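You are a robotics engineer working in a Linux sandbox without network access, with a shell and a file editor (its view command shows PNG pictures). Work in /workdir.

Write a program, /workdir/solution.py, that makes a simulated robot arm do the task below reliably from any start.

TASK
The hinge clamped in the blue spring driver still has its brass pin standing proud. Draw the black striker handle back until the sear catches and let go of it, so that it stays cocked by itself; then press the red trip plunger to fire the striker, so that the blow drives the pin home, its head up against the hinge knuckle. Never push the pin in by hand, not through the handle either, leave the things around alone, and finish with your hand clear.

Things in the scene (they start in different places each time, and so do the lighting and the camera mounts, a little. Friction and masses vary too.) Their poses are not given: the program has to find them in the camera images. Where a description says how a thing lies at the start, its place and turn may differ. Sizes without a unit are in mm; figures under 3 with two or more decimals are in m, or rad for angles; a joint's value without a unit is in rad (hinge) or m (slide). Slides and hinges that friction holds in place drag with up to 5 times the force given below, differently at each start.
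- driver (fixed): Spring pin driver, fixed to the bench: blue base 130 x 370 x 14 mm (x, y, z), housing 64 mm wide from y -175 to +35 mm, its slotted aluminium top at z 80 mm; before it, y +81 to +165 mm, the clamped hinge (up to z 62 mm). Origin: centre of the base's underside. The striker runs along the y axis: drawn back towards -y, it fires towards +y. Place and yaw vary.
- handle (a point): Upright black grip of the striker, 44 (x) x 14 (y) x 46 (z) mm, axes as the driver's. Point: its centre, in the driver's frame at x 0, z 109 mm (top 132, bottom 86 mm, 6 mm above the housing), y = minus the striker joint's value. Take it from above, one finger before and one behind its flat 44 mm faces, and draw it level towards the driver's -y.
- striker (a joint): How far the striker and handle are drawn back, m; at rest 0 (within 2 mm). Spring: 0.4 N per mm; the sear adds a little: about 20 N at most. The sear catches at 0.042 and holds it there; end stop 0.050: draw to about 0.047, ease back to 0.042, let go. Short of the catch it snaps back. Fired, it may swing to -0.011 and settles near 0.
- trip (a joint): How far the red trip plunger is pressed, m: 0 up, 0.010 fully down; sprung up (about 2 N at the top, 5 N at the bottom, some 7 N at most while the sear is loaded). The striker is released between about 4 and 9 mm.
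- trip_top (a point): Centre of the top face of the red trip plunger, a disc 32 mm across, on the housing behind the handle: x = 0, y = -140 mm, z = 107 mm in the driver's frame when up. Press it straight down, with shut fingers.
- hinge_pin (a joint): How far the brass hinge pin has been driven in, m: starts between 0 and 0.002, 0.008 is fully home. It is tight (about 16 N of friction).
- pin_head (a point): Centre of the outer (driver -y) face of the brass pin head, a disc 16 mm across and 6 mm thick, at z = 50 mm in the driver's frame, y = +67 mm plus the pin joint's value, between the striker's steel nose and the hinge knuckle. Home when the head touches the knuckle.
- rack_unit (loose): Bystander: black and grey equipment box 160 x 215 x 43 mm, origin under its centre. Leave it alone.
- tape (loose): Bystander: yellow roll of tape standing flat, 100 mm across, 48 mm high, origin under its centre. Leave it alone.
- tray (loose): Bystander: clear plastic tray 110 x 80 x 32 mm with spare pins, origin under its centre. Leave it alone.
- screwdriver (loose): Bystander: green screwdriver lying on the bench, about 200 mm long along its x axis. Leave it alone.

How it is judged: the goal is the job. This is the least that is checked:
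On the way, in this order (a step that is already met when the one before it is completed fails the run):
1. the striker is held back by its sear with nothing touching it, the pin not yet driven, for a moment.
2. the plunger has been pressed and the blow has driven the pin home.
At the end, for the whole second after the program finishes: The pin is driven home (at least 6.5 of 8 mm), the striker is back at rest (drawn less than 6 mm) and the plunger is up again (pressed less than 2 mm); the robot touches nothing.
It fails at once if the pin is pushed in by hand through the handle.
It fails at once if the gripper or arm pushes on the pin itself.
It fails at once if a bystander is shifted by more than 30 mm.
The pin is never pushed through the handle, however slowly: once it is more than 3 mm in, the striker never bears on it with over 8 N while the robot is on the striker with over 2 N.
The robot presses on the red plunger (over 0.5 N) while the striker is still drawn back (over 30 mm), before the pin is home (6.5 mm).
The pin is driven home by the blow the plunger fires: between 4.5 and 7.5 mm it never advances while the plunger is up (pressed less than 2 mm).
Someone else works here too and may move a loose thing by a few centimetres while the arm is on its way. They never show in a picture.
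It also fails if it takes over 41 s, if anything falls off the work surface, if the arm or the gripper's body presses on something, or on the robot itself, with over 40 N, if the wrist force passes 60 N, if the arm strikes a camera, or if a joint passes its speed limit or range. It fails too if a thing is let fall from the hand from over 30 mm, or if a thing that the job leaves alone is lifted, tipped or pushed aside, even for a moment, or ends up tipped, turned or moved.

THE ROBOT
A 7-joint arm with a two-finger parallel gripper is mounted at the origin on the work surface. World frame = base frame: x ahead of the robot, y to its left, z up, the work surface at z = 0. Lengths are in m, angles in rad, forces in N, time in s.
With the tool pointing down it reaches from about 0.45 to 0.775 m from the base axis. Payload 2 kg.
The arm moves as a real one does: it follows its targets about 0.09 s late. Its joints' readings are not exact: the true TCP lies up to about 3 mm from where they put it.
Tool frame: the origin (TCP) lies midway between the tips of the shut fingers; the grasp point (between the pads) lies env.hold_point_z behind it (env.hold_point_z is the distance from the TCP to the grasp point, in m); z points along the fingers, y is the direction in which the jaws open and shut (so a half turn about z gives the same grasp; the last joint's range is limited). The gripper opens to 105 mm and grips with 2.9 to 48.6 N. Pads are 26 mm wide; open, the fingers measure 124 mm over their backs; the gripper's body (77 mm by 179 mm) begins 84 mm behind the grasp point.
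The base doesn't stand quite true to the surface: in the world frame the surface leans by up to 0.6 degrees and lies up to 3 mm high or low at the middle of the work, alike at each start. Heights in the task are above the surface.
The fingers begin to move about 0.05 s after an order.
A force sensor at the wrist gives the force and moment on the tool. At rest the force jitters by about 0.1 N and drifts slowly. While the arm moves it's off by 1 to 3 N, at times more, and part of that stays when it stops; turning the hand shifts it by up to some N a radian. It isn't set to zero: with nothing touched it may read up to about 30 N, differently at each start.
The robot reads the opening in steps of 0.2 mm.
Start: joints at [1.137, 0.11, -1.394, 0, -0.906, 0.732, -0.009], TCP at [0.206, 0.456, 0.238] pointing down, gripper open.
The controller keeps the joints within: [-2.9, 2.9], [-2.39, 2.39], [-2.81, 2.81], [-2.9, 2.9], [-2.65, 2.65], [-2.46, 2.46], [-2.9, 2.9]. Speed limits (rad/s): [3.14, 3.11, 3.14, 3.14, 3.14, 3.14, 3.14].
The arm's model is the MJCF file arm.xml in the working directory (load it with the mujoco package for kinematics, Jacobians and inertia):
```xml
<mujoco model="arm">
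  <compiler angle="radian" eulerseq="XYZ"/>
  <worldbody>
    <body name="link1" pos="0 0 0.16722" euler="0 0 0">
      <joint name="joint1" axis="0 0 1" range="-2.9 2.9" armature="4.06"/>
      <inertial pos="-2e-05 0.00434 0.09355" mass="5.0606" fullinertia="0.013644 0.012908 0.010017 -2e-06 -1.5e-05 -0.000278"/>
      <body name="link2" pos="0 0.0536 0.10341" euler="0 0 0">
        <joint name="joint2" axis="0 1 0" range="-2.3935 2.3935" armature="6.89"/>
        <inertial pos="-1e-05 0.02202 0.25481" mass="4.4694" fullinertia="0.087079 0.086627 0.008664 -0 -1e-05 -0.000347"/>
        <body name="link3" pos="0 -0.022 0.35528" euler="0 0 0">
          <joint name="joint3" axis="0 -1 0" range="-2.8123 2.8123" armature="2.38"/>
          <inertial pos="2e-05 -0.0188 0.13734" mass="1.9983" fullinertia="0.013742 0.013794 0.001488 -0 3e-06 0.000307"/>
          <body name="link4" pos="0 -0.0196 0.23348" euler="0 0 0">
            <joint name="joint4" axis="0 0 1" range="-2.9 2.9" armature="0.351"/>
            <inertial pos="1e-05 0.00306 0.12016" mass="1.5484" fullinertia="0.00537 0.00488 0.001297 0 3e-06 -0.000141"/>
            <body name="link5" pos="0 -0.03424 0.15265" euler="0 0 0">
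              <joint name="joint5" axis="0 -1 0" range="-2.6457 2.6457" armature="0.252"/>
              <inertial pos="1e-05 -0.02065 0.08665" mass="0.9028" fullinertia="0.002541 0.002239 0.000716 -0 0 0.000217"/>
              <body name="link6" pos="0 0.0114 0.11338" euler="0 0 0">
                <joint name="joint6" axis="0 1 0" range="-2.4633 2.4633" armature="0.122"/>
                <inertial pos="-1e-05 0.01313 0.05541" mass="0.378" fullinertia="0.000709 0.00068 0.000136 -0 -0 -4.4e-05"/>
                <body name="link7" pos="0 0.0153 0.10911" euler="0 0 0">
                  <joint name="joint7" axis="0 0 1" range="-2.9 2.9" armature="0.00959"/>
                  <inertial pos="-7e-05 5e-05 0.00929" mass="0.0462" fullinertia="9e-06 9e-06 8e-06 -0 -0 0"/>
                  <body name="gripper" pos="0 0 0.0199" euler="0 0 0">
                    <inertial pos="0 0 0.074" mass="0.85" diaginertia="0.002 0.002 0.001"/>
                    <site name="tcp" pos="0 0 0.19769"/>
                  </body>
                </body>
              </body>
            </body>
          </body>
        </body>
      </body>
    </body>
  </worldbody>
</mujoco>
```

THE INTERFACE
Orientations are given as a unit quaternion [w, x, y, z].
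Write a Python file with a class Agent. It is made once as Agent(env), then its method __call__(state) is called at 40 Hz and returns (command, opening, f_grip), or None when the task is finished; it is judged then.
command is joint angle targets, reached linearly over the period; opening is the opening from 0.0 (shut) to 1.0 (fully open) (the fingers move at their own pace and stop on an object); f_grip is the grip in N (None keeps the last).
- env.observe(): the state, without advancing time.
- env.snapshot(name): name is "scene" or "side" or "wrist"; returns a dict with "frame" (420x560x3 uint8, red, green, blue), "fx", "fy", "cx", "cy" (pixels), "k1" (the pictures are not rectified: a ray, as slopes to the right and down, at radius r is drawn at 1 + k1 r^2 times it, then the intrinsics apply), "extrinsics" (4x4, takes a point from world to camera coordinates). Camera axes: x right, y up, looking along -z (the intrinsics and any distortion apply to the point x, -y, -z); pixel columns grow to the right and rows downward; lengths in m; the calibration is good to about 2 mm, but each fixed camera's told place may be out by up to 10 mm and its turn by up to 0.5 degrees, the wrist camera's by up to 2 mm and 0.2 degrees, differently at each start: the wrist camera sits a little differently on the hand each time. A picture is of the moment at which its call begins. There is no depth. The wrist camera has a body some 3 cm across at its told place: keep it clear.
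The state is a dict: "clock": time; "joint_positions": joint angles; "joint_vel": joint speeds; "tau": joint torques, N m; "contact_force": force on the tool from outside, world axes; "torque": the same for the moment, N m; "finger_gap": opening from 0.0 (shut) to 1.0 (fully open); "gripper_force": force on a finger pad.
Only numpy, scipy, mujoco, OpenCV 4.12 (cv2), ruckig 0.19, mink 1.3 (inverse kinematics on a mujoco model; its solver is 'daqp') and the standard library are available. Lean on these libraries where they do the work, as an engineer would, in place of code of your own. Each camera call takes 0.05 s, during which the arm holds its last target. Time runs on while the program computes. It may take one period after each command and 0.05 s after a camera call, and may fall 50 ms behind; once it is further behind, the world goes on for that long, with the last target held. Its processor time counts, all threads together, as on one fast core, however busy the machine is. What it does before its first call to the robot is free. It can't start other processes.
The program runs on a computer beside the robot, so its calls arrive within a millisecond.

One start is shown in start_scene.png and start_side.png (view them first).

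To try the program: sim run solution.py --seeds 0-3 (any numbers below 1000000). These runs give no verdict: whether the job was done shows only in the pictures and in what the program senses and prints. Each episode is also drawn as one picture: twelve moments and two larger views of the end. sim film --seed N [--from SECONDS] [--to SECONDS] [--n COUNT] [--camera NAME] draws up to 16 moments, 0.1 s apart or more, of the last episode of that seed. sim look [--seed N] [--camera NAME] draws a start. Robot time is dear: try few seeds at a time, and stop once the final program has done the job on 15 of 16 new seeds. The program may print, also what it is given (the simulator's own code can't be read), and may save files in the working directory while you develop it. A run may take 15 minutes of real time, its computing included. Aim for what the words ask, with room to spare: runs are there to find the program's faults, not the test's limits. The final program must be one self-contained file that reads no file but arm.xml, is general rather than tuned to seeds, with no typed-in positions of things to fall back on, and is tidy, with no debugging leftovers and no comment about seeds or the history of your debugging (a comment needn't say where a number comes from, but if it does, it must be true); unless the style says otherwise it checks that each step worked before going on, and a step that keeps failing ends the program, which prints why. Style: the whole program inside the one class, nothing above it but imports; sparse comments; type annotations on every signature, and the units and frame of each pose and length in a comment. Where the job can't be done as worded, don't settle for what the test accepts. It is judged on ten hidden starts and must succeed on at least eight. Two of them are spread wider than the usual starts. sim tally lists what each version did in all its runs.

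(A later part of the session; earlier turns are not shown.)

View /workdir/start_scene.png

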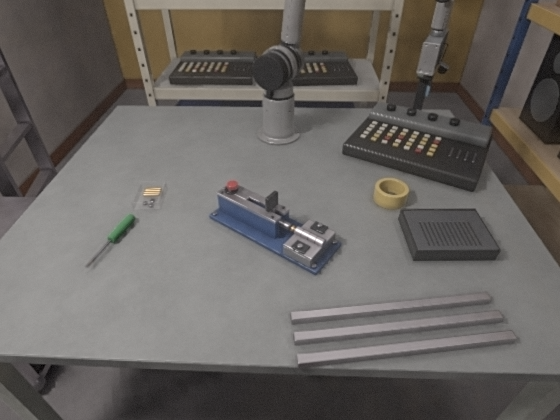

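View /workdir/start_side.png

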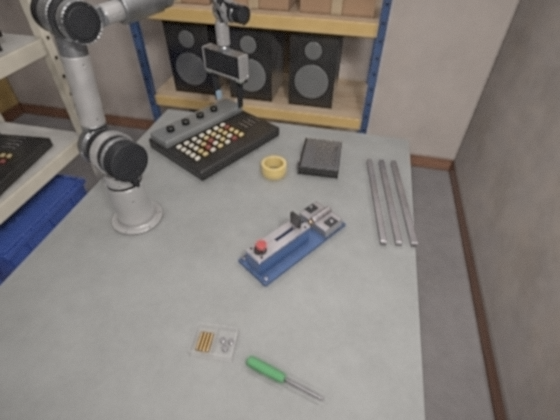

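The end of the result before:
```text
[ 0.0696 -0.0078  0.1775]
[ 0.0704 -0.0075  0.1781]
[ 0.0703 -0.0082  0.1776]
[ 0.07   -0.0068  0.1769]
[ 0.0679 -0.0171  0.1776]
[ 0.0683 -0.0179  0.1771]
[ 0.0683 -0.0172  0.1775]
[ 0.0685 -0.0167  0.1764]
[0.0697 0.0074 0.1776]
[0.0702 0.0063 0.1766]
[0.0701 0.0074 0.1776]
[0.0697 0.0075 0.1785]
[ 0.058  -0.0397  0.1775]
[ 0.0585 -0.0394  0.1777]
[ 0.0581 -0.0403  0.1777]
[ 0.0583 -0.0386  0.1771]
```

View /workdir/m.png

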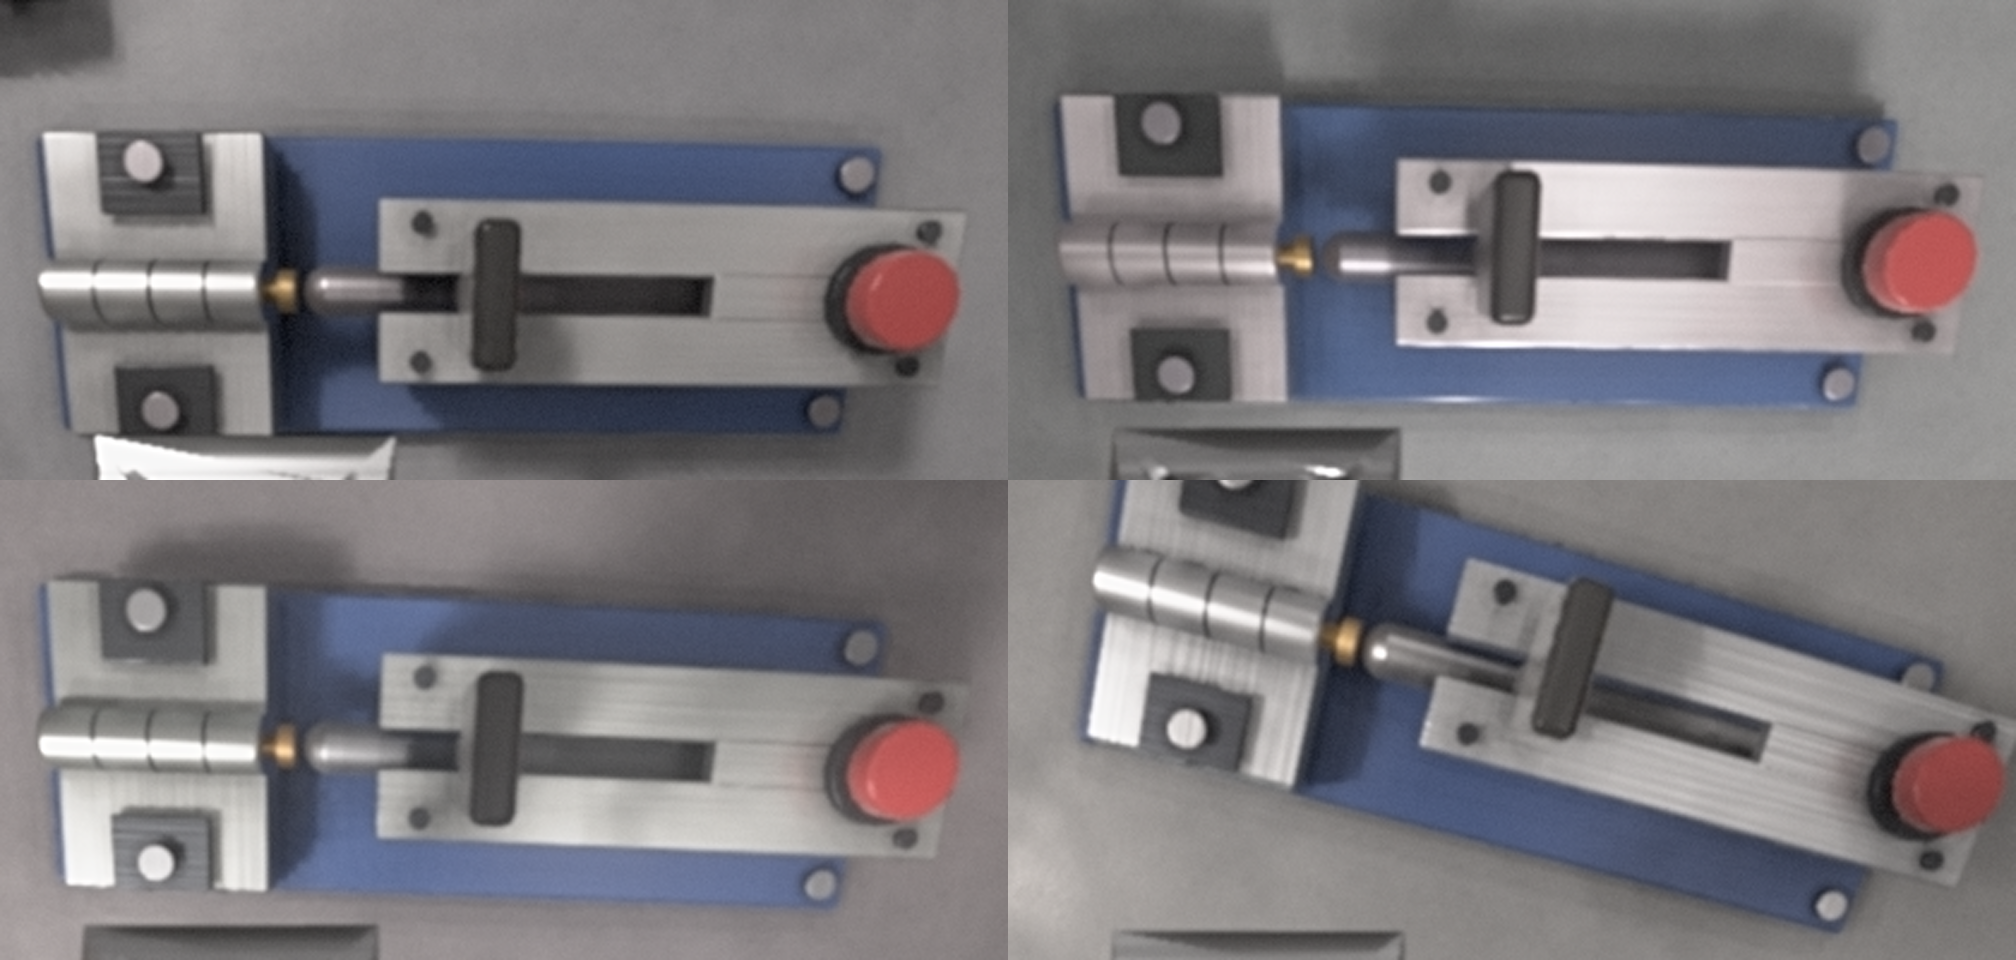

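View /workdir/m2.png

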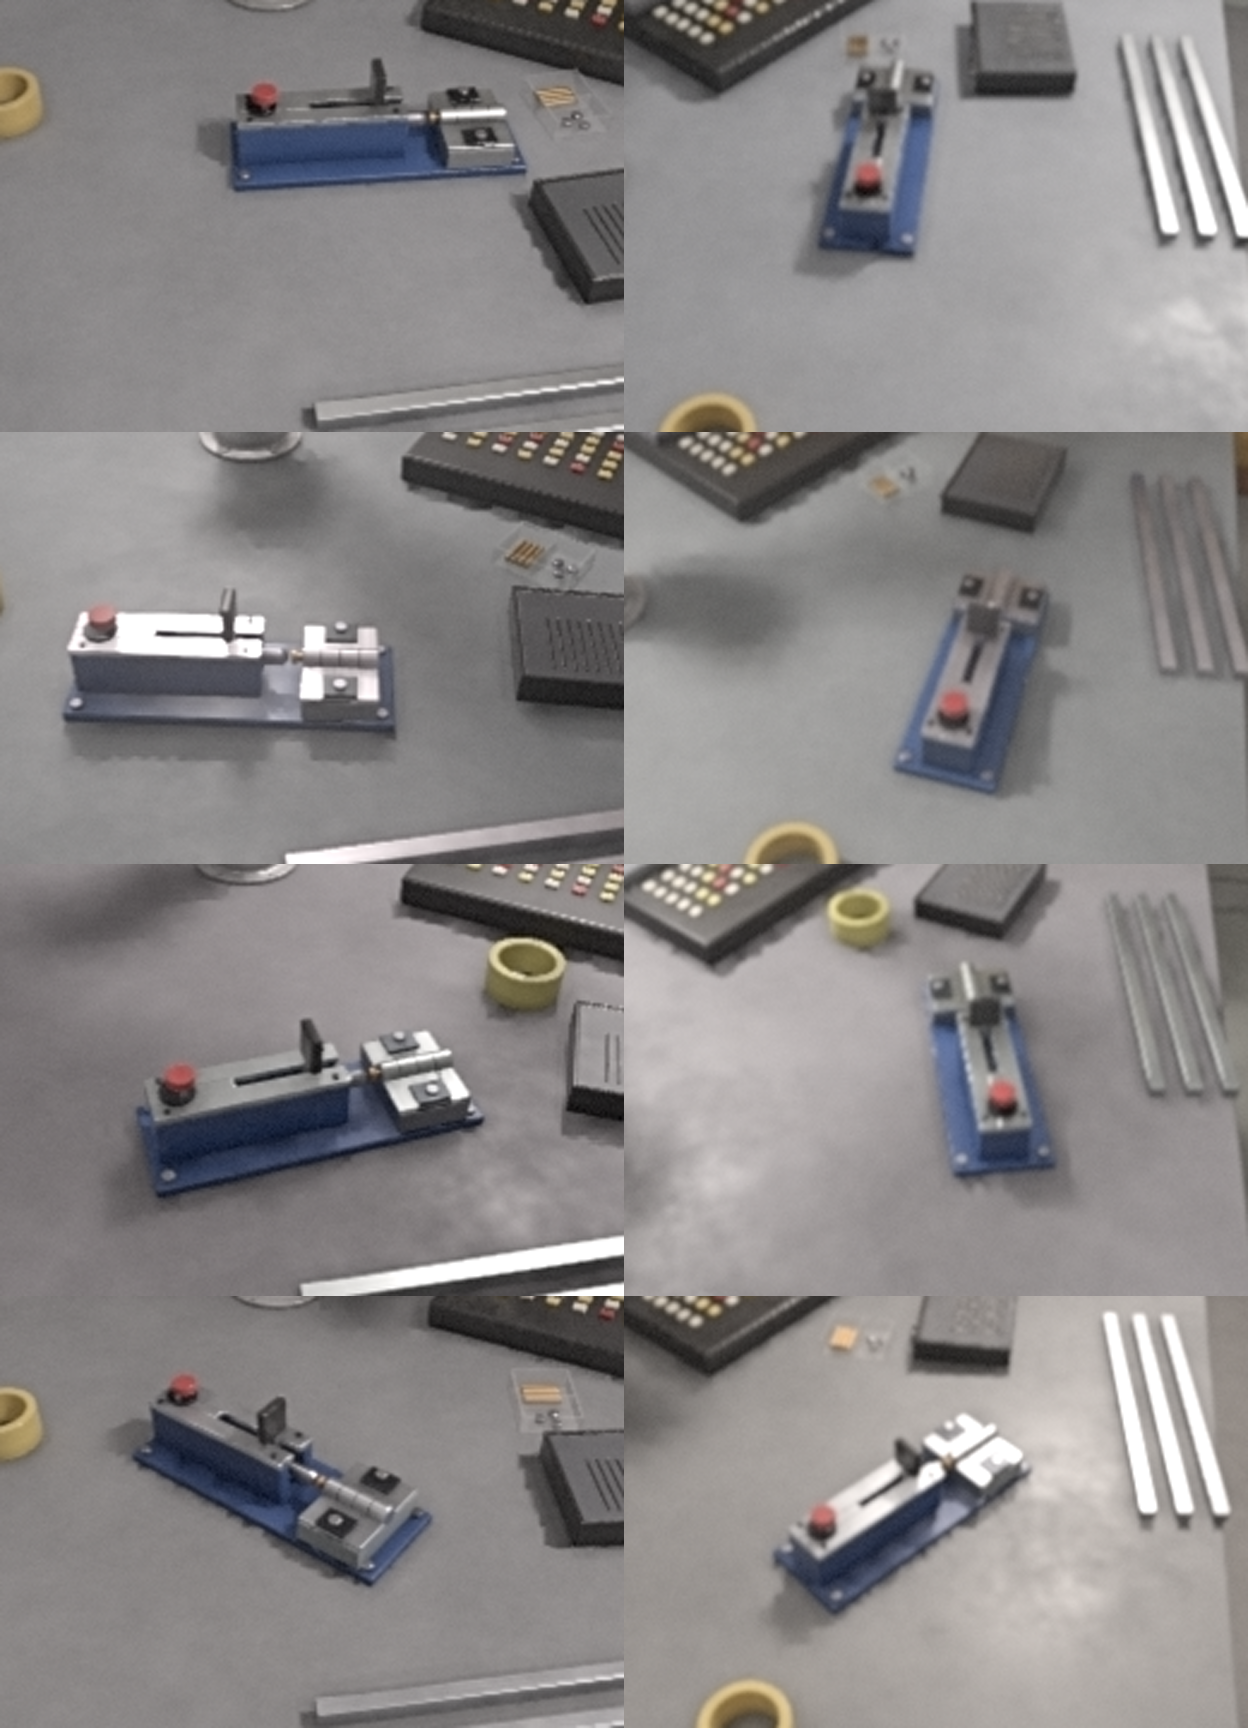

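```bash
cd /workdir; cat > solution.py <<'E'
from collections.abc import Callable, Generator
from typing import Any

import cv2
import mink
import mujoco
import numpy as np
import ruckig
from scipy.optimize import least_squares
from scipy.spatial.transform import Rotation


class Agent:
    """Cocks the spring driver, fires it with the trip plunger and checks that the pin is home.

    Lengths are in m, angles in rad, forces in N, times in s. A pose is (x, y, z, yaw) in the
    world frame: of the driver's origin, or of the TCP with the tool pointing down.
    """

    PERIOD = 0.025
    TRIES = 3
    GRIP = 40.0
    FORCE_LIMIT = 35.0
    SHOT_DEADLINE = 27.0  # latest time at which to begin cocking

    # Heights and places, m, driver frame
    HOUSING_TOP = 0.080
    HANDLE_MID = 0.109
    HANDLE_TOP = 0.132
    TRIP_Y = -0.140
    TRIP_TOP = 0.107
    PIN_Z = 0.050
    PIN_HEAD_Y = 0.070  # middle of the head with the pin fully out
    CLEAR_Z = 0.160  # TCP height that clears the handle

    # Joint travels and gripper openings, m
    CATCH = 0.042
    DRAW = 0.047
    PIN_HOME = 0.007
    FULL_GAP = 0.105
    APPROACH_GAP = 0.040

    def __init__(self, env: Any) -> None:
        self.env = env
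        model = mujoco.MjModel.from_xml_path("arm.xml")
        self.commanded = mink.Configuration(model)
        self.measured = mink.Configuration(model)
        self.tcp_task = mink.FrameTask("tcp", "site", position_cost=1.0, orientation_cost=0.5)
        self.posture_task = mink.PostureTask(model, cost=1e-3)
        self.limits = [mink.ConfigurationLimit(model)]
        self.state = env.observe()
        self.commanded.update(np.array(self.state["joint_positions"]))
        self.posture_task.set_target_from_configuration(self.commanded)
        self.target = self.tcp_pose()  # commanded TCP pose, world frame
        self.driver = np.zeros(4)  # driver pose, world frame, set by find_driver
        self.gap = self.APPROACH_GAP  # commanded opening, m
        self.tare = np.zeros(3)  # N, world axes
        self.steps = self.job()

    def __call__(self, state: dict) -> tuple[np.ndarray, float, float] | None:
        self.state = state
        try:
            next(self.steps)
        except StopIteration:
            return None
        return self.commanded.q, self.gap / self.FULL_GAP, self.GRIP

    # ---- The job

    def job(self) -> Generator[None, None, None]:
        try:
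            yield from self.find_driver()
            drawn, pin = yield from self.inspect()
            for _ in range(self.TRIES):
                drawn = yield from self.cock(drawn)
                drawn, pin = yield from self.fire()
                if pin >= self.PIN_HOME:
                    print(f"Done: pin in by {pin * 1e3:.1f} mm, striker at {drawn * 1e3:.1f} mm.")
                    return
            raise RuntimeError(f"the pin is in by only {pin * 1e3:.1f} mm after {self.TRIES} blows")
        except RuntimeError as why:
            print(f"Stopped: {why}.")

    def find_driver(self) -> Generator[None, None, None]:
        for _ in range(self.TRIES):
            guess = self.search([self.env.snapshot("scene"), self.env.snapshot("side")])
            if guess is not None:
                break
            yield from self.wait(0.2)
        else:
            raise RuntimeError("the fixed cameras do not show the driver")
        self.driver = guess
        for _ in range(self.TRIES + 1):
            yield from self.go_to_view()
            shot = self.env.snapshot("wrist")
            guess = self.search([shot])
            if guess is None:
                continue
            self.driver, good = self.fit_edges(shot, guess)
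            offset = np.abs(self.view_pose() - self.target)
            if good and offset[:3].max() < 0.015 and offset[3] < 0.1:
                return
        raise RuntimeError("the wrist camera cannot fix the driver's pose")

    def inspect(self) -> Generator[None, None, tuple[float, float]]:
        """Returns the striker's and the pin's travel, m."""
        for _ in range(self.TRIES):
            yield from self.go_to_view()
            shot = self.env.snapshot("wrist")
            pose, good = self.fit_edges(shot, self.driver)
            drawn, pin = self.read_striker(shot, pose), self.read_pin(shot, pose)
            if good and drawn is not None and pin is not None:
                self.driver = pose
                return drawn, pin
        raise RuntimeError("the wrist camera cannot make out the handle and the pin")

    def cock(self, drawn: float) -> Generator[None, None, float]:
        """Takes and returns the striker's travel, m."""
        for _ in range(self.TRIES):
            if self.state["clock"] > self.SHOT_DEADLINE:
                raise RuntimeError("no time is left for another blow")
            if (yield from self.grasp_handle(drawn)):
                yield from self.draw_handle()
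            self.gap = self.APPROACH_GAP
            yield from self.wait(0.5)
            yield from self.rise()
            drawn, _ = yield from self.inspect()
            if drawn > self.CATCH - 0.005:
                return drawn
        raise RuntimeError("the striker does not stay cocked")

    def grasp_handle(self, drawn: float) -> Generator[None, None, bool]:
        """drawn: the striker's travel, m."""
        y = -drawn - 0.003  # m, driver frame; behind centre, so closing cannot push the pin
        self.gap = self.APPROACH_GAP
        yield from self.move(self.hand_pose(0.0, y, self.CLEAR_Z))
        yield from self.zero_force()
        grasp = self.hand_pose(0.0, y, self.HANDLE_MID - self.env.hold_point_z + 0.002)
        if (yield from self.move(grasp, 0.1, lambda: self.force()[2] > 8.0)):
            return False
        yield from self.zero_force()
        for self.gap in np.linspace(self.APPROACH_GAP, 0.0, 24):
            yield
        yield from self.wait(0.2)
        return 0.010 < self.state["finger_gap"] * self.FULL_GAP < 0.018

    def draw_handle(self) -> Generator[None, None, None]:
        """Leaves the handle unloaded: on the sear or, failing that, near its rest."""
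        z = self.target[2] - self.driver[2]  # m, driver frame

        def at(drawn: float) -> np.ndarray:
            return self.hand_pose(0.0, -drawn, z)

        def jammed() -> bool:
            return np.linalg.norm(self.force()) > self.FORCE_LIMIT

        for extra in (0.0, 0.003, 0.006):
            if (yield from self.move(at(self.CATCH - 0.004), 0.05, jammed)):
                break
            yield from self.move(at(self.DRAW + extra), 0.015, lambda: self.force()[1] > 26.0)
            yield from self.wait(0.25)
            if (yield from self.move(at(self.CATCH - 0.007), 0.012, lambda: self.force()[1] < 6.0)):
                yield from self.wait(0.15)
                return
        yield from self.move(at(0.005), 0.04, lambda: self.force()[1] < -5.0)

    def fire(self) -> Generator[None, None, tuple[float, float]]:
        """Returns the striker's and the pin's travel after the blow, m."""
        for _ in range(self.TRIES):
            self.gap = 0.0
            yield from self.move(self.hand_pose(0.0, self.TRIP_Y, self.CLEAR_Z))
            yield from self.move(self.hand_pose(0.0, self.TRIP_Y, self.TRIP_TOP + 0.008), 0.15)
            yield from self.zero_force()
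            bottom = self.hand_pose(0.0, self.TRIP_Y, self.TRIP_TOP - 0.017)
            yield from self.move(bottom, 0.015, lambda: self.force()[2] > 12.0)
            yield from self.wait(0.4)
            yield from self.rise()
            drawn, pin = yield from self.inspect()
            if drawn < 0.006:
                return drawn, pin
        raise RuntimeError("the plunger does not release the striker")

    # ---- Motion

    def hand_pose(self, x: float, y: float, z: float) -> np.ndarray:
        """World TCP pose at (x, y, z), m in the driver frame, the jaws along the striker."""
        azimuth = np.arctan2(self.driver[1], self.driver[0])
        turn = (self.driver[3] - azimuth + np.pi) % (2 * np.pi) - np.pi
        if abs(turn) > 2.2:
            turn -= np.copysign(np.pi, turn)
        return np.append(self.to_world(self.driver, np.array([x, y, z])), azimuth + turn)

    def view_pose(self) -> np.ndarray:
        """World TCP pose from which the wrist camera looks down between handle and pin."""
        side = np.cos(self.hand_pose(0.0, 0.0, 0.0)[3] - self.driver[3])
        return self.hand_pose(-0.078 * side, 0.035 + 0.015 * side, self.CLEAR_Z)

    def go_to_view(self) -> Generator[None, None, None]:
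        yield from self.move(self.view_pose())
        yield from self.wait(0.3)

    def rise(self) -> Generator[None, None, None]:
        goal = self.target.copy()  # world TCP pose
        goal[2] = self.driver[2] + self.CLEAR_Z
        yield from self.move(goal, 0.2)

    def move(self, goal: np.ndarray, speed: float = 0.4,
             stop: Callable[[], bool] | None = None) -> Generator[None, None, bool]:
        """Moves straight to the world TCP pose goal at speed, m/s; True if stop cut it short."""
        limits = ruckig.InputParameter(4)
        limits.current_position = self.target.tolist()
        limits.target_position = goal.tolist()
        limits.max_velocity = [speed] * 3 + [1.2]
        limits.max_acceleration = [1.0] * 3 + [3.0]
        limits.max_jerk = [6.0] * 3 + [20.0]
        limits.synchronization = ruckig.Synchronization.Phase
        path = ruckig.Trajectory(4)
        ruckig.Ruckig(4).calculate(limits, path)
        for t in np.arange(self.PERIOD, path.duration + self.PERIOD, self.PERIOD):
            if stop is not None and stop():
                # The arm lags, so take back the last moments of the command.
                self.command(np.array(path.at_time(max(t - 4 * self.PERIOD, 0.0))[0]))
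                yield
                return True
            self.command(np.array(path.at_time(min(t, path.duration))[0]))
            yield
        return False

    def command(self, pose: np.ndarray) -> None:
        """pose: TCP pose, world frame."""
        down = mink.SO3.from_z_radians(pose[3]) @ mink.SO3.from_y_radians(np.pi)
        self.tcp_task.set_target(mink.SE3.from_rotation_and_translation(down, pose[:3]))
        for _ in range(3):
            step = mink.solve_ik(self.commanded, [self.tcp_task, self.posture_task], 1.0, "daqp",
                                 damping=1e-4, limits=self.limits)
            self.commanded.integrate_inplace(step, 1.0)
        if np.linalg.norm(self.tcp_task.compute_error(self.commanded)[:3]) > 0.005:
            raise RuntimeError("the driver is out of reach")
        self.target = pose

    def wait(self, seconds: float) -> Generator[None, None, None]:
        for _ in range(round(seconds / self.PERIOD)):
            yield

    def tcp_pose(self) -> np.ndarray:
        """Measured TCP pose, world frame."""
        self.measured.update(np.array(self.state["joint_positions"]))
        tcp = self.measured.get_transform_frame_to_world("tcp", "site").as_matrix()
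        return np.append(tcp[:3, 3], np.arctan2(-tcp[0, 1], tcp[1, 1]))

    def zero_force(self) -> Generator[None, None, None]:
        yield from self.wait(0.2)
        readings = []
        for _ in range(4):
            yield
            readings.append(self.state["contact_force"])
        self.tare = np.mean(readings, axis=0)

    def force(self) -> np.ndarray:
        """Force on the tool, N, driver axes."""
        return Rotation.from_euler("z", -self.driver[3]).apply(self.state["contact_force"] - self.tare)

    # ---- Vision

    @staticmethod
    def to_world(pose: np.ndarray, points: np.ndarray) -> np.ndarray:
        """Takes points (..., 3), m, from the frame of the driver at pose to the world frame."""
        return points @ Rotation.from_euler("z", pose[3]).as_matrix().T + pose[:3]

    @staticmethod
    def project(shot: dict, points: np.ndarray) -> np.ndarray:
        """Pixels (..., 2) of points (..., 3), m in the world frame."""
        local = points @ shot["extrinsics"][:3, :3].T + shot["extrinsics"][:3, 3]
        slope = local[..., :2] / local[..., 2:] * [-1.0, 1.0]
        slope *= 1.0 + shot["k1"] * np.sum(slope ** 2, axis=-1, keepdims=True)
        return slope * [shot["fx"], shot["fy"]] + [shot["cx"], shot["cy"]]

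    @staticmethod
    def back_project(shot: dict, pixel: np.ndarray, z: float) -> np.ndarray:
        """World point, m, at world height z on the ray of a pixel."""
        matrix = np.array([[shot["fx"], 0, shot["cx"]], [0, shot["fy"], shot["cy"]], [0, 0, 1.0]])
        u, v = cv2.undistortPoints(pixel.reshape(1, 1, 2), matrix, np.array([shot["k1"], 0, 0, 0])).ravel()
        camera = np.linalg.inv(shot["extrinsics"])  # camera pose, world frame
        ray = camera[:3, :3] @ [u, -v, -1.0]
        return camera[:3, 3] + ray * (z - camera[2, 3]) / ray[2]

    @staticmethod
    def sample(image: np.ndarray, pixels: np.ndarray) -> np.ndarray:
        return cv2.remap(image, pixels.astype(np.float32), None, cv2.INTER_LINEAR)

    @staticmethod
    def channels(shot: dict) -> tuple[np.ndarray, ...]:
        return cv2.split(shot["frame"].astype(np.float32))

    @staticmethod
    def grid(xs: Any, ys: Any, z: float) -> np.ndarray:
        """Points (len(xs), len(ys), 3), m, in the frame of the coordinates given."""
        return np.stack(np.meshgrid(xs, ys, [z], indexing="ij"), axis=-1)[:, :, 0]

    def search(self, shots: list[dict]) -> np.ndarray | None:
        """Rough driver pose, world frame: the red spot with the best blue outline around it."""
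        # Points, m in the driver frame, that should and should not look blue
        along = np.linspace(-0.16, 0.07, 12)
        blue = self.grid([-0.056, 0.056], along, 0.014).reshape(-1, 3)
        other = np.vstack([self.grid([-0.085, 0.085], along, 0.0).reshape(-1, 3),
                           self.grid([-0.02, 0.02], np.linspace(-0.11, 0.02, 12), self.HOUSING_TOP).reshape(-1, 3)])
        yaws = np.radians(np.arange(-180.0, 180.0, 1.5))
        turns = Rotation.from_euler("z", yaws[:, None]).as_matrix()
        around = (np.vstack([blue, other]) - [0.0, self.TRIP_Y, 0.0]) @ turns.transpose(0, 2, 1)
        weights = np.r_[np.full(len(blue), 1 / len(blue)), np.full(len(other), -1 / len(other))]

        spots, blues = [], []  # spots: m, world frame, on the surface beneath the plunger
        for shot in shots:
            r, g, b = self.channels(shot)
            blues.append(np.clip(((b - r) / (b + 10) - 0.1) / 0.2, 0, 1))
            red = (r > 1.3 * np.maximum(g, b) + 5) & (g < 1.25 * b + 5)
            _, _, stats, centres = cv2.connectedComponentsWithStats(red.astype(np.uint8))
            for area, centre in zip(stats[1:, cv2.CC_STAT_AREA], centres[1:]):
                spot = self.back_project(shot, centre, self.TRIP_TOP - 0.004)
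                distance = np.linalg.norm(spot - np.linalg.inv(shot["extrinsics"])[:3, 3])
                across = 2 * np.sqrt(area / np.pi) * distance / shot["fx"]
                if 0.018 < across < 0.055 and 0.2 < np.hypot(*spot[:2]) < 1.0:
                    spots.append(spot * [1, 1, 0])

        best, pose = 0.25, None
        for spot in spots:
            score = np.mean([self.sample(image, self.project(shot, around + spot)) @ weights
                             for shot, image in zip(shots, blues)], axis=0)
            score = (np.roll(score, 1) + score + np.roll(score, -1)) / 3
            k = score.argmax()
            if score[k] > best:
                best, pose = score[k], np.append(spot - turns[k] @ [0.0, self.TRIP_Y, 0.0], yaws[k])
        return pose

    def model_edges(self) -> tuple[np.ndarray, np.ndarray, np.ndarray]:
        """Edge points (m) and their normals towards the coloured side, driver frame; which are red."""
        lines = []
        for side in (-1.0, 1.0):
            lines += [(self.grid([0.032 * side], np.linspace(-0.10, 0.03, 20), self.HOUSING_TOP), [side, 0, 0]),
                      (self.grid([0.065 * side], np.linspace(-0.15, 0.06, 20), 0.014), [-side, 0, 0]),
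                      (self.grid(np.linspace(0.016, 0.029, 8) * side, [0.035], self.HOUSING_TOP), [0, 1, 0])]
        points = [line.reshape(-1, 3) for line, _ in lines]
        normals = [np.tile(normal, (len(line), 1)) for line, (_, normal) in zip(points, lines)]
        angles = np.linspace(np.pi, 2 * np.pi, 24)  # the far rim: the near one merges with the wall
        radial = np.column_stack([np.cos(angles), np.sin(angles), np.zeros_like(angles)])
        points = np.vstack(points + [[0.0, self.TRIP_Y, self.TRIP_TOP] + 0.016 * radial])
        return points, np.vstack(normals + [-radial]), np.arange(len(points)) >= len(points) - len(radial)

    def fit_edges(self, shot: dict, pose: np.ndarray) -> tuple[np.ndarray, bool]:
        """Refines the driver pose (world frame) on a wrist picture; says if the edges agree."""
        r, g, b = self.channels(shot)
        blue, red = (cv2.GaussianBlur(image, (0, 0), 0.8) for image in (b - r, r - g))
        points, normals, is_red = self.model_edges()
        for reach in (12.0, 6.0, 3.0):  # pixels
            pixels = self.project(shot, self.to_world(pose, points))
            across = self.project(shot, self.to_world(pose, points + 1e-3 * normals)) - pixels
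            across /= np.linalg.norm(across, axis=1, keepdims=True)
            offsets = np.arange(-reach, reach + 0.1, 0.25)
            probes = pixels[:, None] + offsets[:, None] * across[:, None]
            profiles = np.where(is_red[:, None], self.sample(red, probes), self.sample(blue, probes))
            rises = profiles[:, 8:] - profiles[:, :-8]
            found = rises.max(axis=1) > 6.0
            edges = pixels + offsets[4:-4][rises.argmax(axis=1), None] * across

            def misfit(trial: np.ndarray) -> np.ndarray:
                shift = self.project(shot, self.to_world(trial, points)) - edges
                return np.sum(shift * across, axis=1) * found

            pose = least_squares(misfit, pose, loss="cauchy", f_scale=reach / 5, x_scale=[1, 1, 1, 10]).x
        agree = found & (np.abs(misfit(pose)) < 1.5)
        return pose, bool(agree.mean() > 0.65 and agree[is_red].mean() > 0.6 and abs(pose[2]) < 0.012)

    def read_striker(self, shot: dict, pose: np.ndarray) -> float | None:
        """The striker's travel, m, from where the handle's dark top lies; pose: driver, world frame."""
        ys = np.arange(-0.075, 0.028, 0.0005)  # m, driver frame
        strips = self.grid([-0.015, -0.013, -0.011, 0.011, 0.013, 0.015], ys, self.HANDLE_TOP)
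        grey = np.mean(self.channels(shot), axis=0)
        profile = np.log(self.sample(grey, self.project(shot, self.to_world(pose, strips))).mean(axis=0) + 5)
        # The rear edge of the top always stands out against the housing; the front one meets the face.
        drops = profile[:-6] - profile[6:]
        k = drops.argmax()
        return float(-(ys[k + 3] + 0.007)) if drops[k] > 0.15 else None

    def read_pin(self, shot: dict, pose: np.ndarray) -> float | None:
        """The pin's travel, m, from where its brass head lies; pose: driver, world frame."""
        ys = np.arange(0.058, 0.090, 0.00025)  # m, driver frame
        patch = self.grid(np.linspace(-0.006, 0.006, 13), ys, self.PIN_Z + 0.004)
        r, _, b = self.channels(shot)
        brass = np.clip(self.sample(r - b, self.project(shot, self.to_world(pose, patch))), 0, None).mean(axis=0)
        head = np.convolve(brass, np.ones(25) / 25, mode="same")
        k = head.argmax()
        return float(ys[k] - self.PIN_HEAD_Y) if head[k] > 12.0 else None
E
cat > off.py <<'E'
import pickle,sys,cv2,numpy as np,time
from solution import Agent
np.set_printoptions(precision=4,suppress=True,linewidth=200)
a=Agent.__new__(Agent); T=[]
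for f in sys.argv[1:]:
    p,l=pickle.load(open(f,'rb'))
    t=time.process_time();print(f,a.search(p[:2]),a.search(p[:1]),a.search(p[1:2]),time.process_time()-t)
    for c in p[2:5]:
        t=time.process_time();g=a.search([c]); q,ok=a.fit_edges(c,g); print('  ',g,q,ok,a.read_striker(c,q),a.read_pin(c,q),time.process_time()-t)
    P=a.project(c,a.to_world(q,np.vstack([a.model_edges()[0],a.grid([-.022,.022],[-.007,.007],.132).reshape(-1,3),a.grid([-.008,.008],[.067,.073,.081],.05).reshape(-1,3)])))
    im=cv2.resize(c['frame'][20:220,110:530,::-1],None,fx=2.4,fy=2.4,interpolation=cv2.INTER_CUBIC)
    for u in P: cv2.circle(im,tuple(np.round((u-[110,20]+.5)*2.4-.5).astype(int).tolist()),1,(0,255,0),-1)
    T.append(im)
cv2.imwrite('m.png',np.vstack([np.hstack(T[:2]),np.hstack(T[2:4])]))
E
python3 off.py d/p1_*
```

View /workdir/m.png

```text
d/p1_1.pkl [0.4432 0.1329 0.     0.1047] [0.4581 0.146  0.     0.0524] [0.4432 0.1329 0.     0.1047] 0.05312296000000005
   [0.4367 0.1475 0.     0.1047] [0.4377 0.1484 0.0003 0.0943] True -0.03200000000000009 0.0030000000000000027 0.024594636999999864
   [0.4367 0.1467 0.     0.1047] [0.4378 0.148  0.0008 0.0936] True -0.024500000000000084 0.003500000000000003 0.01526217799999996
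   [0.4367 0.1477 0.     0.1047] [ 0.4375  0.1476 -0.0005  0.0953] True 0.0004999999999999371 0.0030000000000000027 0.015201966000000011
d/p1_2.pkl [ 0.5853 -0.0056  0.     -0.0262] None [ 0.5853 -0.0056  0.     -0.0262] 0.036753570999999985
   [ 0.5956  0.0023  0.     -0.0524] [ 0.595   0.0023 -0.0032 -0.0497] True 0.0004999999999999371 0.003250000000000003 0.016926647999999878
   [ 0.5954  0.0015  0.     -0.0524] [ 0.595   0.002  -0.0025 -0.0503] True -0.025000000000000085 0.003250000000000003 0.01518606900000008
   [ 0.5957  0.0036  0.     -0.0524] [ 0.595   0.0017 -0.0036 -0.0477] True -6.331740687315346e-17 0.0030000000000000027 0.014608015999999946
d/p1_3.pkl [0.6111 0.0665 0.     0.2618] [0.6044 0.0758 0.     0.3927] [0.6111 0.0665 0.     0.2618] 0.023596406000000014
   [0.6047 0.0823 0.     0.288 ] [ 0.6059  0.0836 -0.0008  0.2756] True -0.03200000000000009 0.0030000000000000027 0.01615929699999996
   [0.6084 0.0826 0.     0.2618] [ 0.6058  0.0832 -0.0005  0.2752] True -0.024000000000000084 0.003500000000000003 0.01697521000000002
   [0.6044 0.0828 0.     0.288 ] [ 0.6061  0.083  -0.0015  0.276 ] True 0.0004999999999999371 0.0030000000000000027 0.014047976000000073
d/p1_4.pkl [ 0.4997  0.0289  0.     -0.3927] [ 0.5289  0.0264  0.     -0.6021] [ 0.4963  0.0303  0.     -0.3665] 0.030758346999999908
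   [ 0.5194  0.0154  0.     -0.6283] [ 0.5199  0.0152 -0.002  -0.6331] True 0.0004999999999999371 0.0020000000000000018 0.015637977999999997
   [ 0.5194  0.015   0.     -0.6283] [ 0.52    0.0149 -0.0017 -0.6347] True -0.027000000000000086 0.0025000000000000022 0.014954454999999811
   [ 0.5197  0.0158  0.     -0.6283] [ 0.5198  0.0147 -0.0019 -0.635 ] True 0.0004999999999999371 0.0015000000000000013 0.014513507000000203
```

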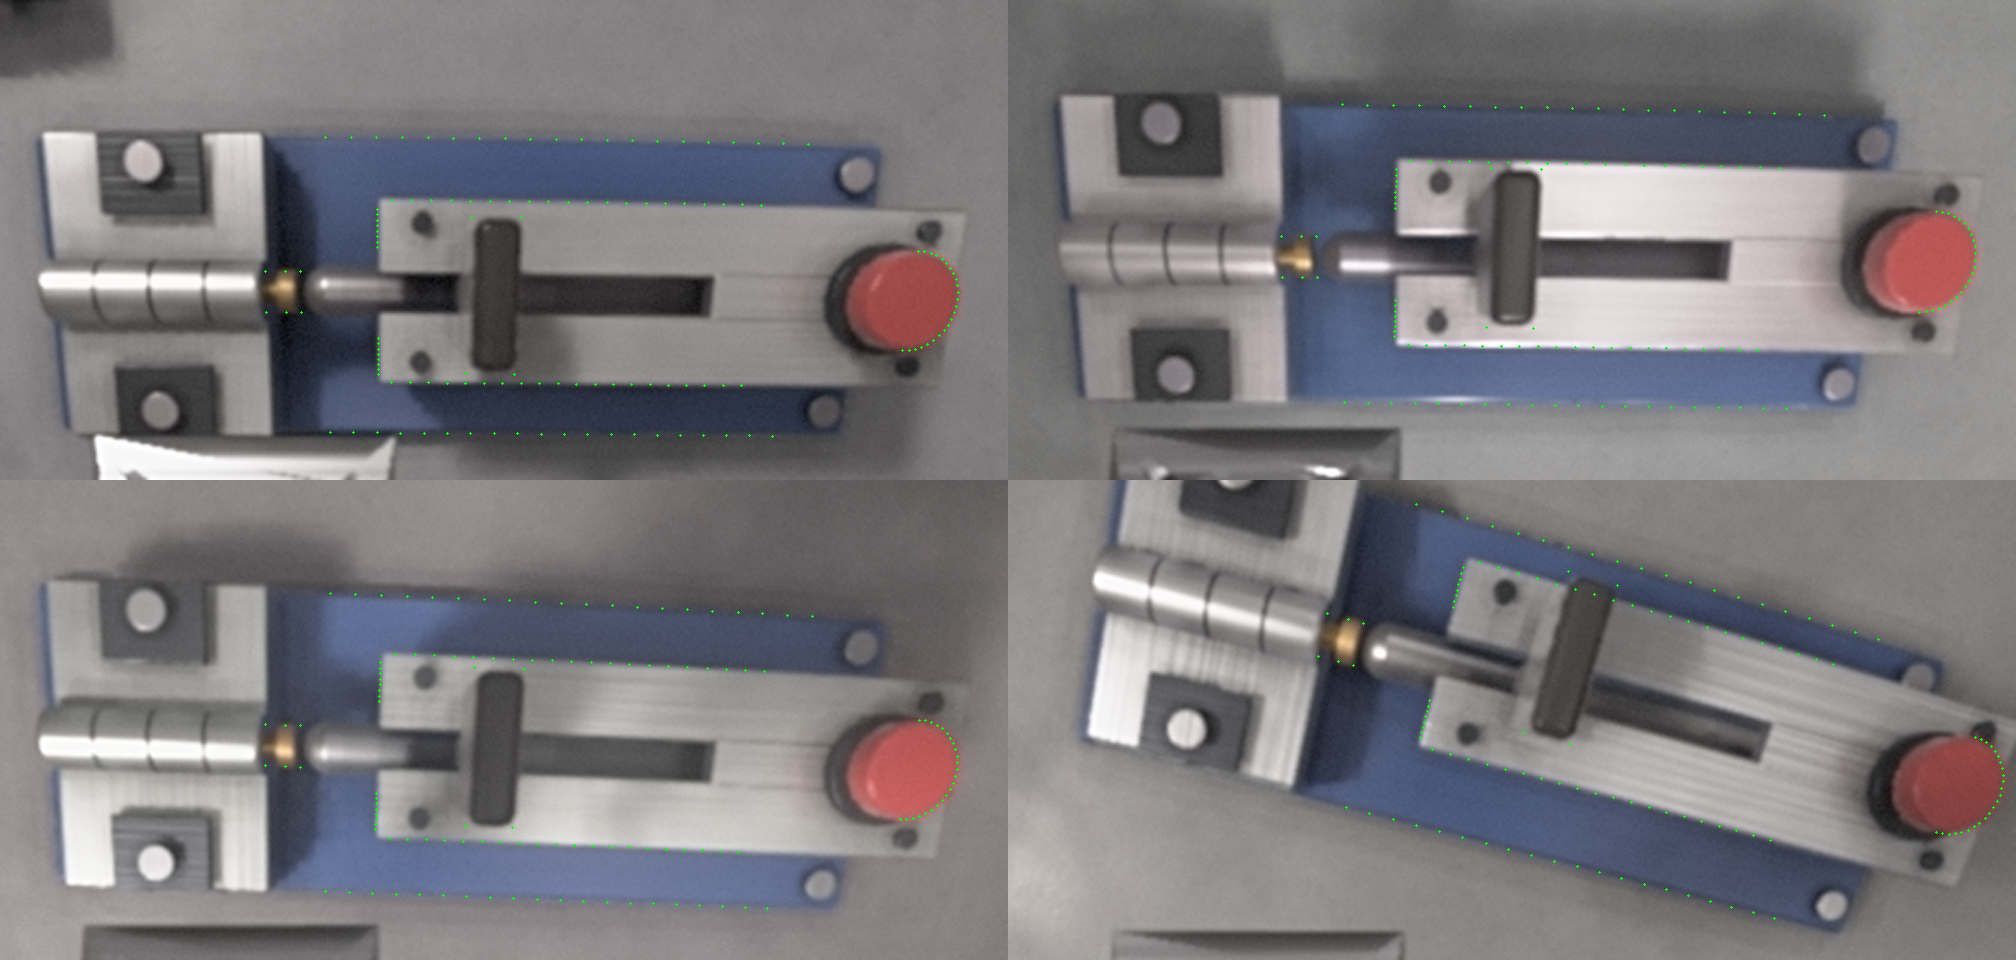

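```bash
cd /workdir; python3 - <<'E'
s=open('solution.py').read()
i=s.index('    def read_striker')
s=s[:i]+'''    def read_striker(self, shot: dict, pose: np.ndarray) -> float | None:
        """The striker's travel, m, from the rear edge of the handle's top; pose: driver, world frame."""
        ys = np.arange(-0.064, 0.010, 0.0005)  # m, driver frame
        strips = self.grid([-0.015, -0.013, -0.011, 0.011, 0.013, 0.015], ys, self.HANDLE_TOP)
        grey = np.mean(self.channels(shot), axis=0)
        profile = np.log(self.sample(grey, self.project(shot, self.to_world(pose, strips))).mean(axis=0) + 5)
        drops = -np.correlate(profile, np.r_[-np.ones(8), 0, np.ones(8)] / 8)
        k = drops.argmax()
        return float(-(ys[k + 8] + 0.007)) if drops[k] > 0.15 else None

    def read_pin(self, shot: dict, pose: np.ndarray) -> float | None:
        """The pin's travel, m, from where the brass begins; pose: driver, world frame."""
        ys = np.arange(0.060, 0.086, 0.00025)  # m, driver frame
        patch = self.grid(np.linspace(-0.006, 0.006, 13), ys, self.PIN_Z + 0.006)
        r, _, b = self.channels(shot)
        brass = np.clip(self.sample(r - b, self.project(shot, self.to_world(pose, patch))), 0, None).mean(axis=0)
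        rises = np.correlate(brass, np.r_[-np.ones(12), 0, np.ones(12)] / 12)
        k = rises.argmax()
        return float(ys[k + 12] - self.PIN_HEAD_Y) if rises[k] > 8.0 else None
'''
s=s.replace("PIN_HEAD_Y = 0.070  # middle of the head with the pin fully out","PIN_HEAD_Y = 0.067  # outer face, with the pin fully out")
open('solution.py','w').write(s)
E
python3 off.py d/p1_* | cut -c1-140
cat > tail.py <<'E'

import pickle, os, time
_Base=Agent
class _Env:
    def __init__(s,e,pics): s.e=e; s.pics=pics; s.hold_point_z=e.hold_point_z
    def observe(s): return s.e.observe()
    def snapshot(s,n):
        c=s.e.snapshot(n); s.pics.append(dict(c,name=n)); return c
class Agent(_Base):
    def __init__(s,env):
        s.pics=[]; s.log=[]; super().__init__(_Env(env,s.pics))
    def inspect(s):
        r=yield from super().inspect()
        print('inspect t=%.1f'%s.state['clock'],np.round(s.driver,4),np.round(np.array(r)*1e3,2)); return r
    def __call__(s,st):
        r=super().__call__(st)
        L=lambda p:Rotation.from_euler('z',-s.driver[3]).apply(p[:3]-s.driver[:3])
        s.log.append(np.r_[st['clock'],L(s.target),L(s.tcp_pose()),s.force(),st['finger_gap']*.105,st['gripper_force']])
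        if r is None:
            n='d/r_%d.pkl'%(time.time()*1000%1e8); print(n); pickle.dump((s.pics,np.array(s.log)),open(n,'wb'))
        return r
E
cat solution.py tail.py > dev.py; sim run dev.py --seeds 1-2; python3 -c "import matplotlib"
```

```text
d/p1_1.pkl [0.4432 0.1329 0.     0.1047] [0.4581 0.146  0.     0.0524] [0.4432 0.1329 0.     0.1047] 0.05963115600000002
   [0.4367 0.1475 0.     0.1047] [0.4377 0.1484 0.0003 0.0943] True 0.0009999999999999514 0.0012500000000000011 0.026277759999999928
   [0.4367 0.1467 0.     0.1047] [0.4378 0.148  0.0008 0.0936] True 0.001499999999999952 0.0015000000000000013 0.020234863999999853
   [0.4367 0.1477 0.     0.1047] [ 0.4375  0.1476 -0.0005  0.0953] True 0.000499999999999951 0.0017500000000000016 0.017319969999999962
d/p1_2.pkl [ 0.5853 -0.0056  0.     -0.0262] None [ 0.5853 -0.0056  0.     -0.0262] 0.03437850200000003
   [ 0.5956  0.0023  0.     -0.0524] [ 0.595   0.0023 -0.0032 -0.0497] True 0.0009999999999999514 0.0017500000000000016 0.01711372100000008
   [ 0.5954  0.0015  0.     -0.0524] [ 0.595   0.002  -0.0025 -0.0503] True 0.001499999999999952 0.0015000000000000013 0.014730026000000063
   [ 0.5957  0.0036  0.     -0.0524] [ 0.595   0.0017 -0.0036 -0.0477] True -4.9439619065339e-17 0.0020000000000000018 0.016793489999999966
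d/p1_3.pkl [0.6111 0.0665 0.     0.2618] [0.6044 0.0758 0.     0.3927] [0.6111 0.0665 0.     0.2618] 0.028543458000000133
   [0.6047 0.0823 0.     0.288 ] [ 0.6059  0.0836 -0.0008  0.2756] True 0.001499999999999952 0.0015000000000000013 0.018258573
   [0.6084 0.0826 0.     0.2618] [ 0.6058  0.0832 -0.0005  0.2752] True 0.0019999999999999523 0.0015000000000000013 0.01722002800000011
   [0.6044 0.0828 0.     0.288 ] [ 0.6061  0.083  -0.0015  0.276 ] True 0.000499999999999951 0.0017500000000000016 0.01592576000000001
d/p1_4.pkl [ 0.4997  0.0289  0.     -0.3927] [ 0.5289  0.0264  0.     -0.6021] [ 0.4963  0.0303  0.     -0.3665] 0.033782266999999866
   [ 0.5194  0.0154  0.     -0.6283] [ 0.5199  0.0152 -0.002  -0.6331] True 0.000499999999999951 0.0002500000000000002 0.01780964000000007
   [ 0.5194  0.015   0.     -0.6283] [ 0.52    0.0149 -0.0017 -0.6347] True 0.001499999999999952 0.0007500000000000007 0.01884822999999991
   [ 0.5197  0.0158  0.     -0.6283] [ 0.5198  0.0147 -0.0019 -0.635 ] True 0.000499999999999951 0.0005000000000000004 0.020043582000000004
seed 1: ran (20.75 s)
  peaks (forces smoothed over 0.04 s; joint_speed as a share of its limit): {'wrist_N': 17.55, 'joint_speed': 0.38}
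  printed:
    inspect t=3.1 [ 0.6063  0.083  -0.0019  0.2749] [0.5 2. ]
    inspect t=13.8 [ 0.6061  0.0829 -0.0018  0.2759] [41.5   2.25]
    inspect t=19.4 [ 0.6062  0.0831 -0.0018  0.2749] [1.   8.25]
    Done: pin in by 8.3 mm, striker at 1.0 mm.
    d/r_21026516.pkl
seed 2: ran (18.72 s)
  peaks (forces smoothed over 0.04 s; joint_speed as a share of its limit): {'wrist_N': 19.68, 'joint_speed': 0.26}
  printed:
    inspect t=3.8 [ 0.5199  0.0151 -0.0021 -0.634 ] [0.5  0.25]
    inspect t=11.6 [ 0.5201  0.0151 -0.0017 -0.6368] [42.    0.25]
    inspect t=17.4 [ 0.5195  0.0152 -0.0023 -0.6323] [1.   7.75]
    Done: pin in by 7.8 mm, striker at 1.0 mm.
    d/r_21025324.pkl
seed 1 drawn, picture: /workdir/pics/film_7_1.png
seed 2 drawn, picture: /workdir/pics/film_7_2.png
2 run
Traceback (most recent call last):
  File "<string>", line 1, in <module>
    import matplotlib
ModuleNotFoundError: No module named 'matplotlib'
```

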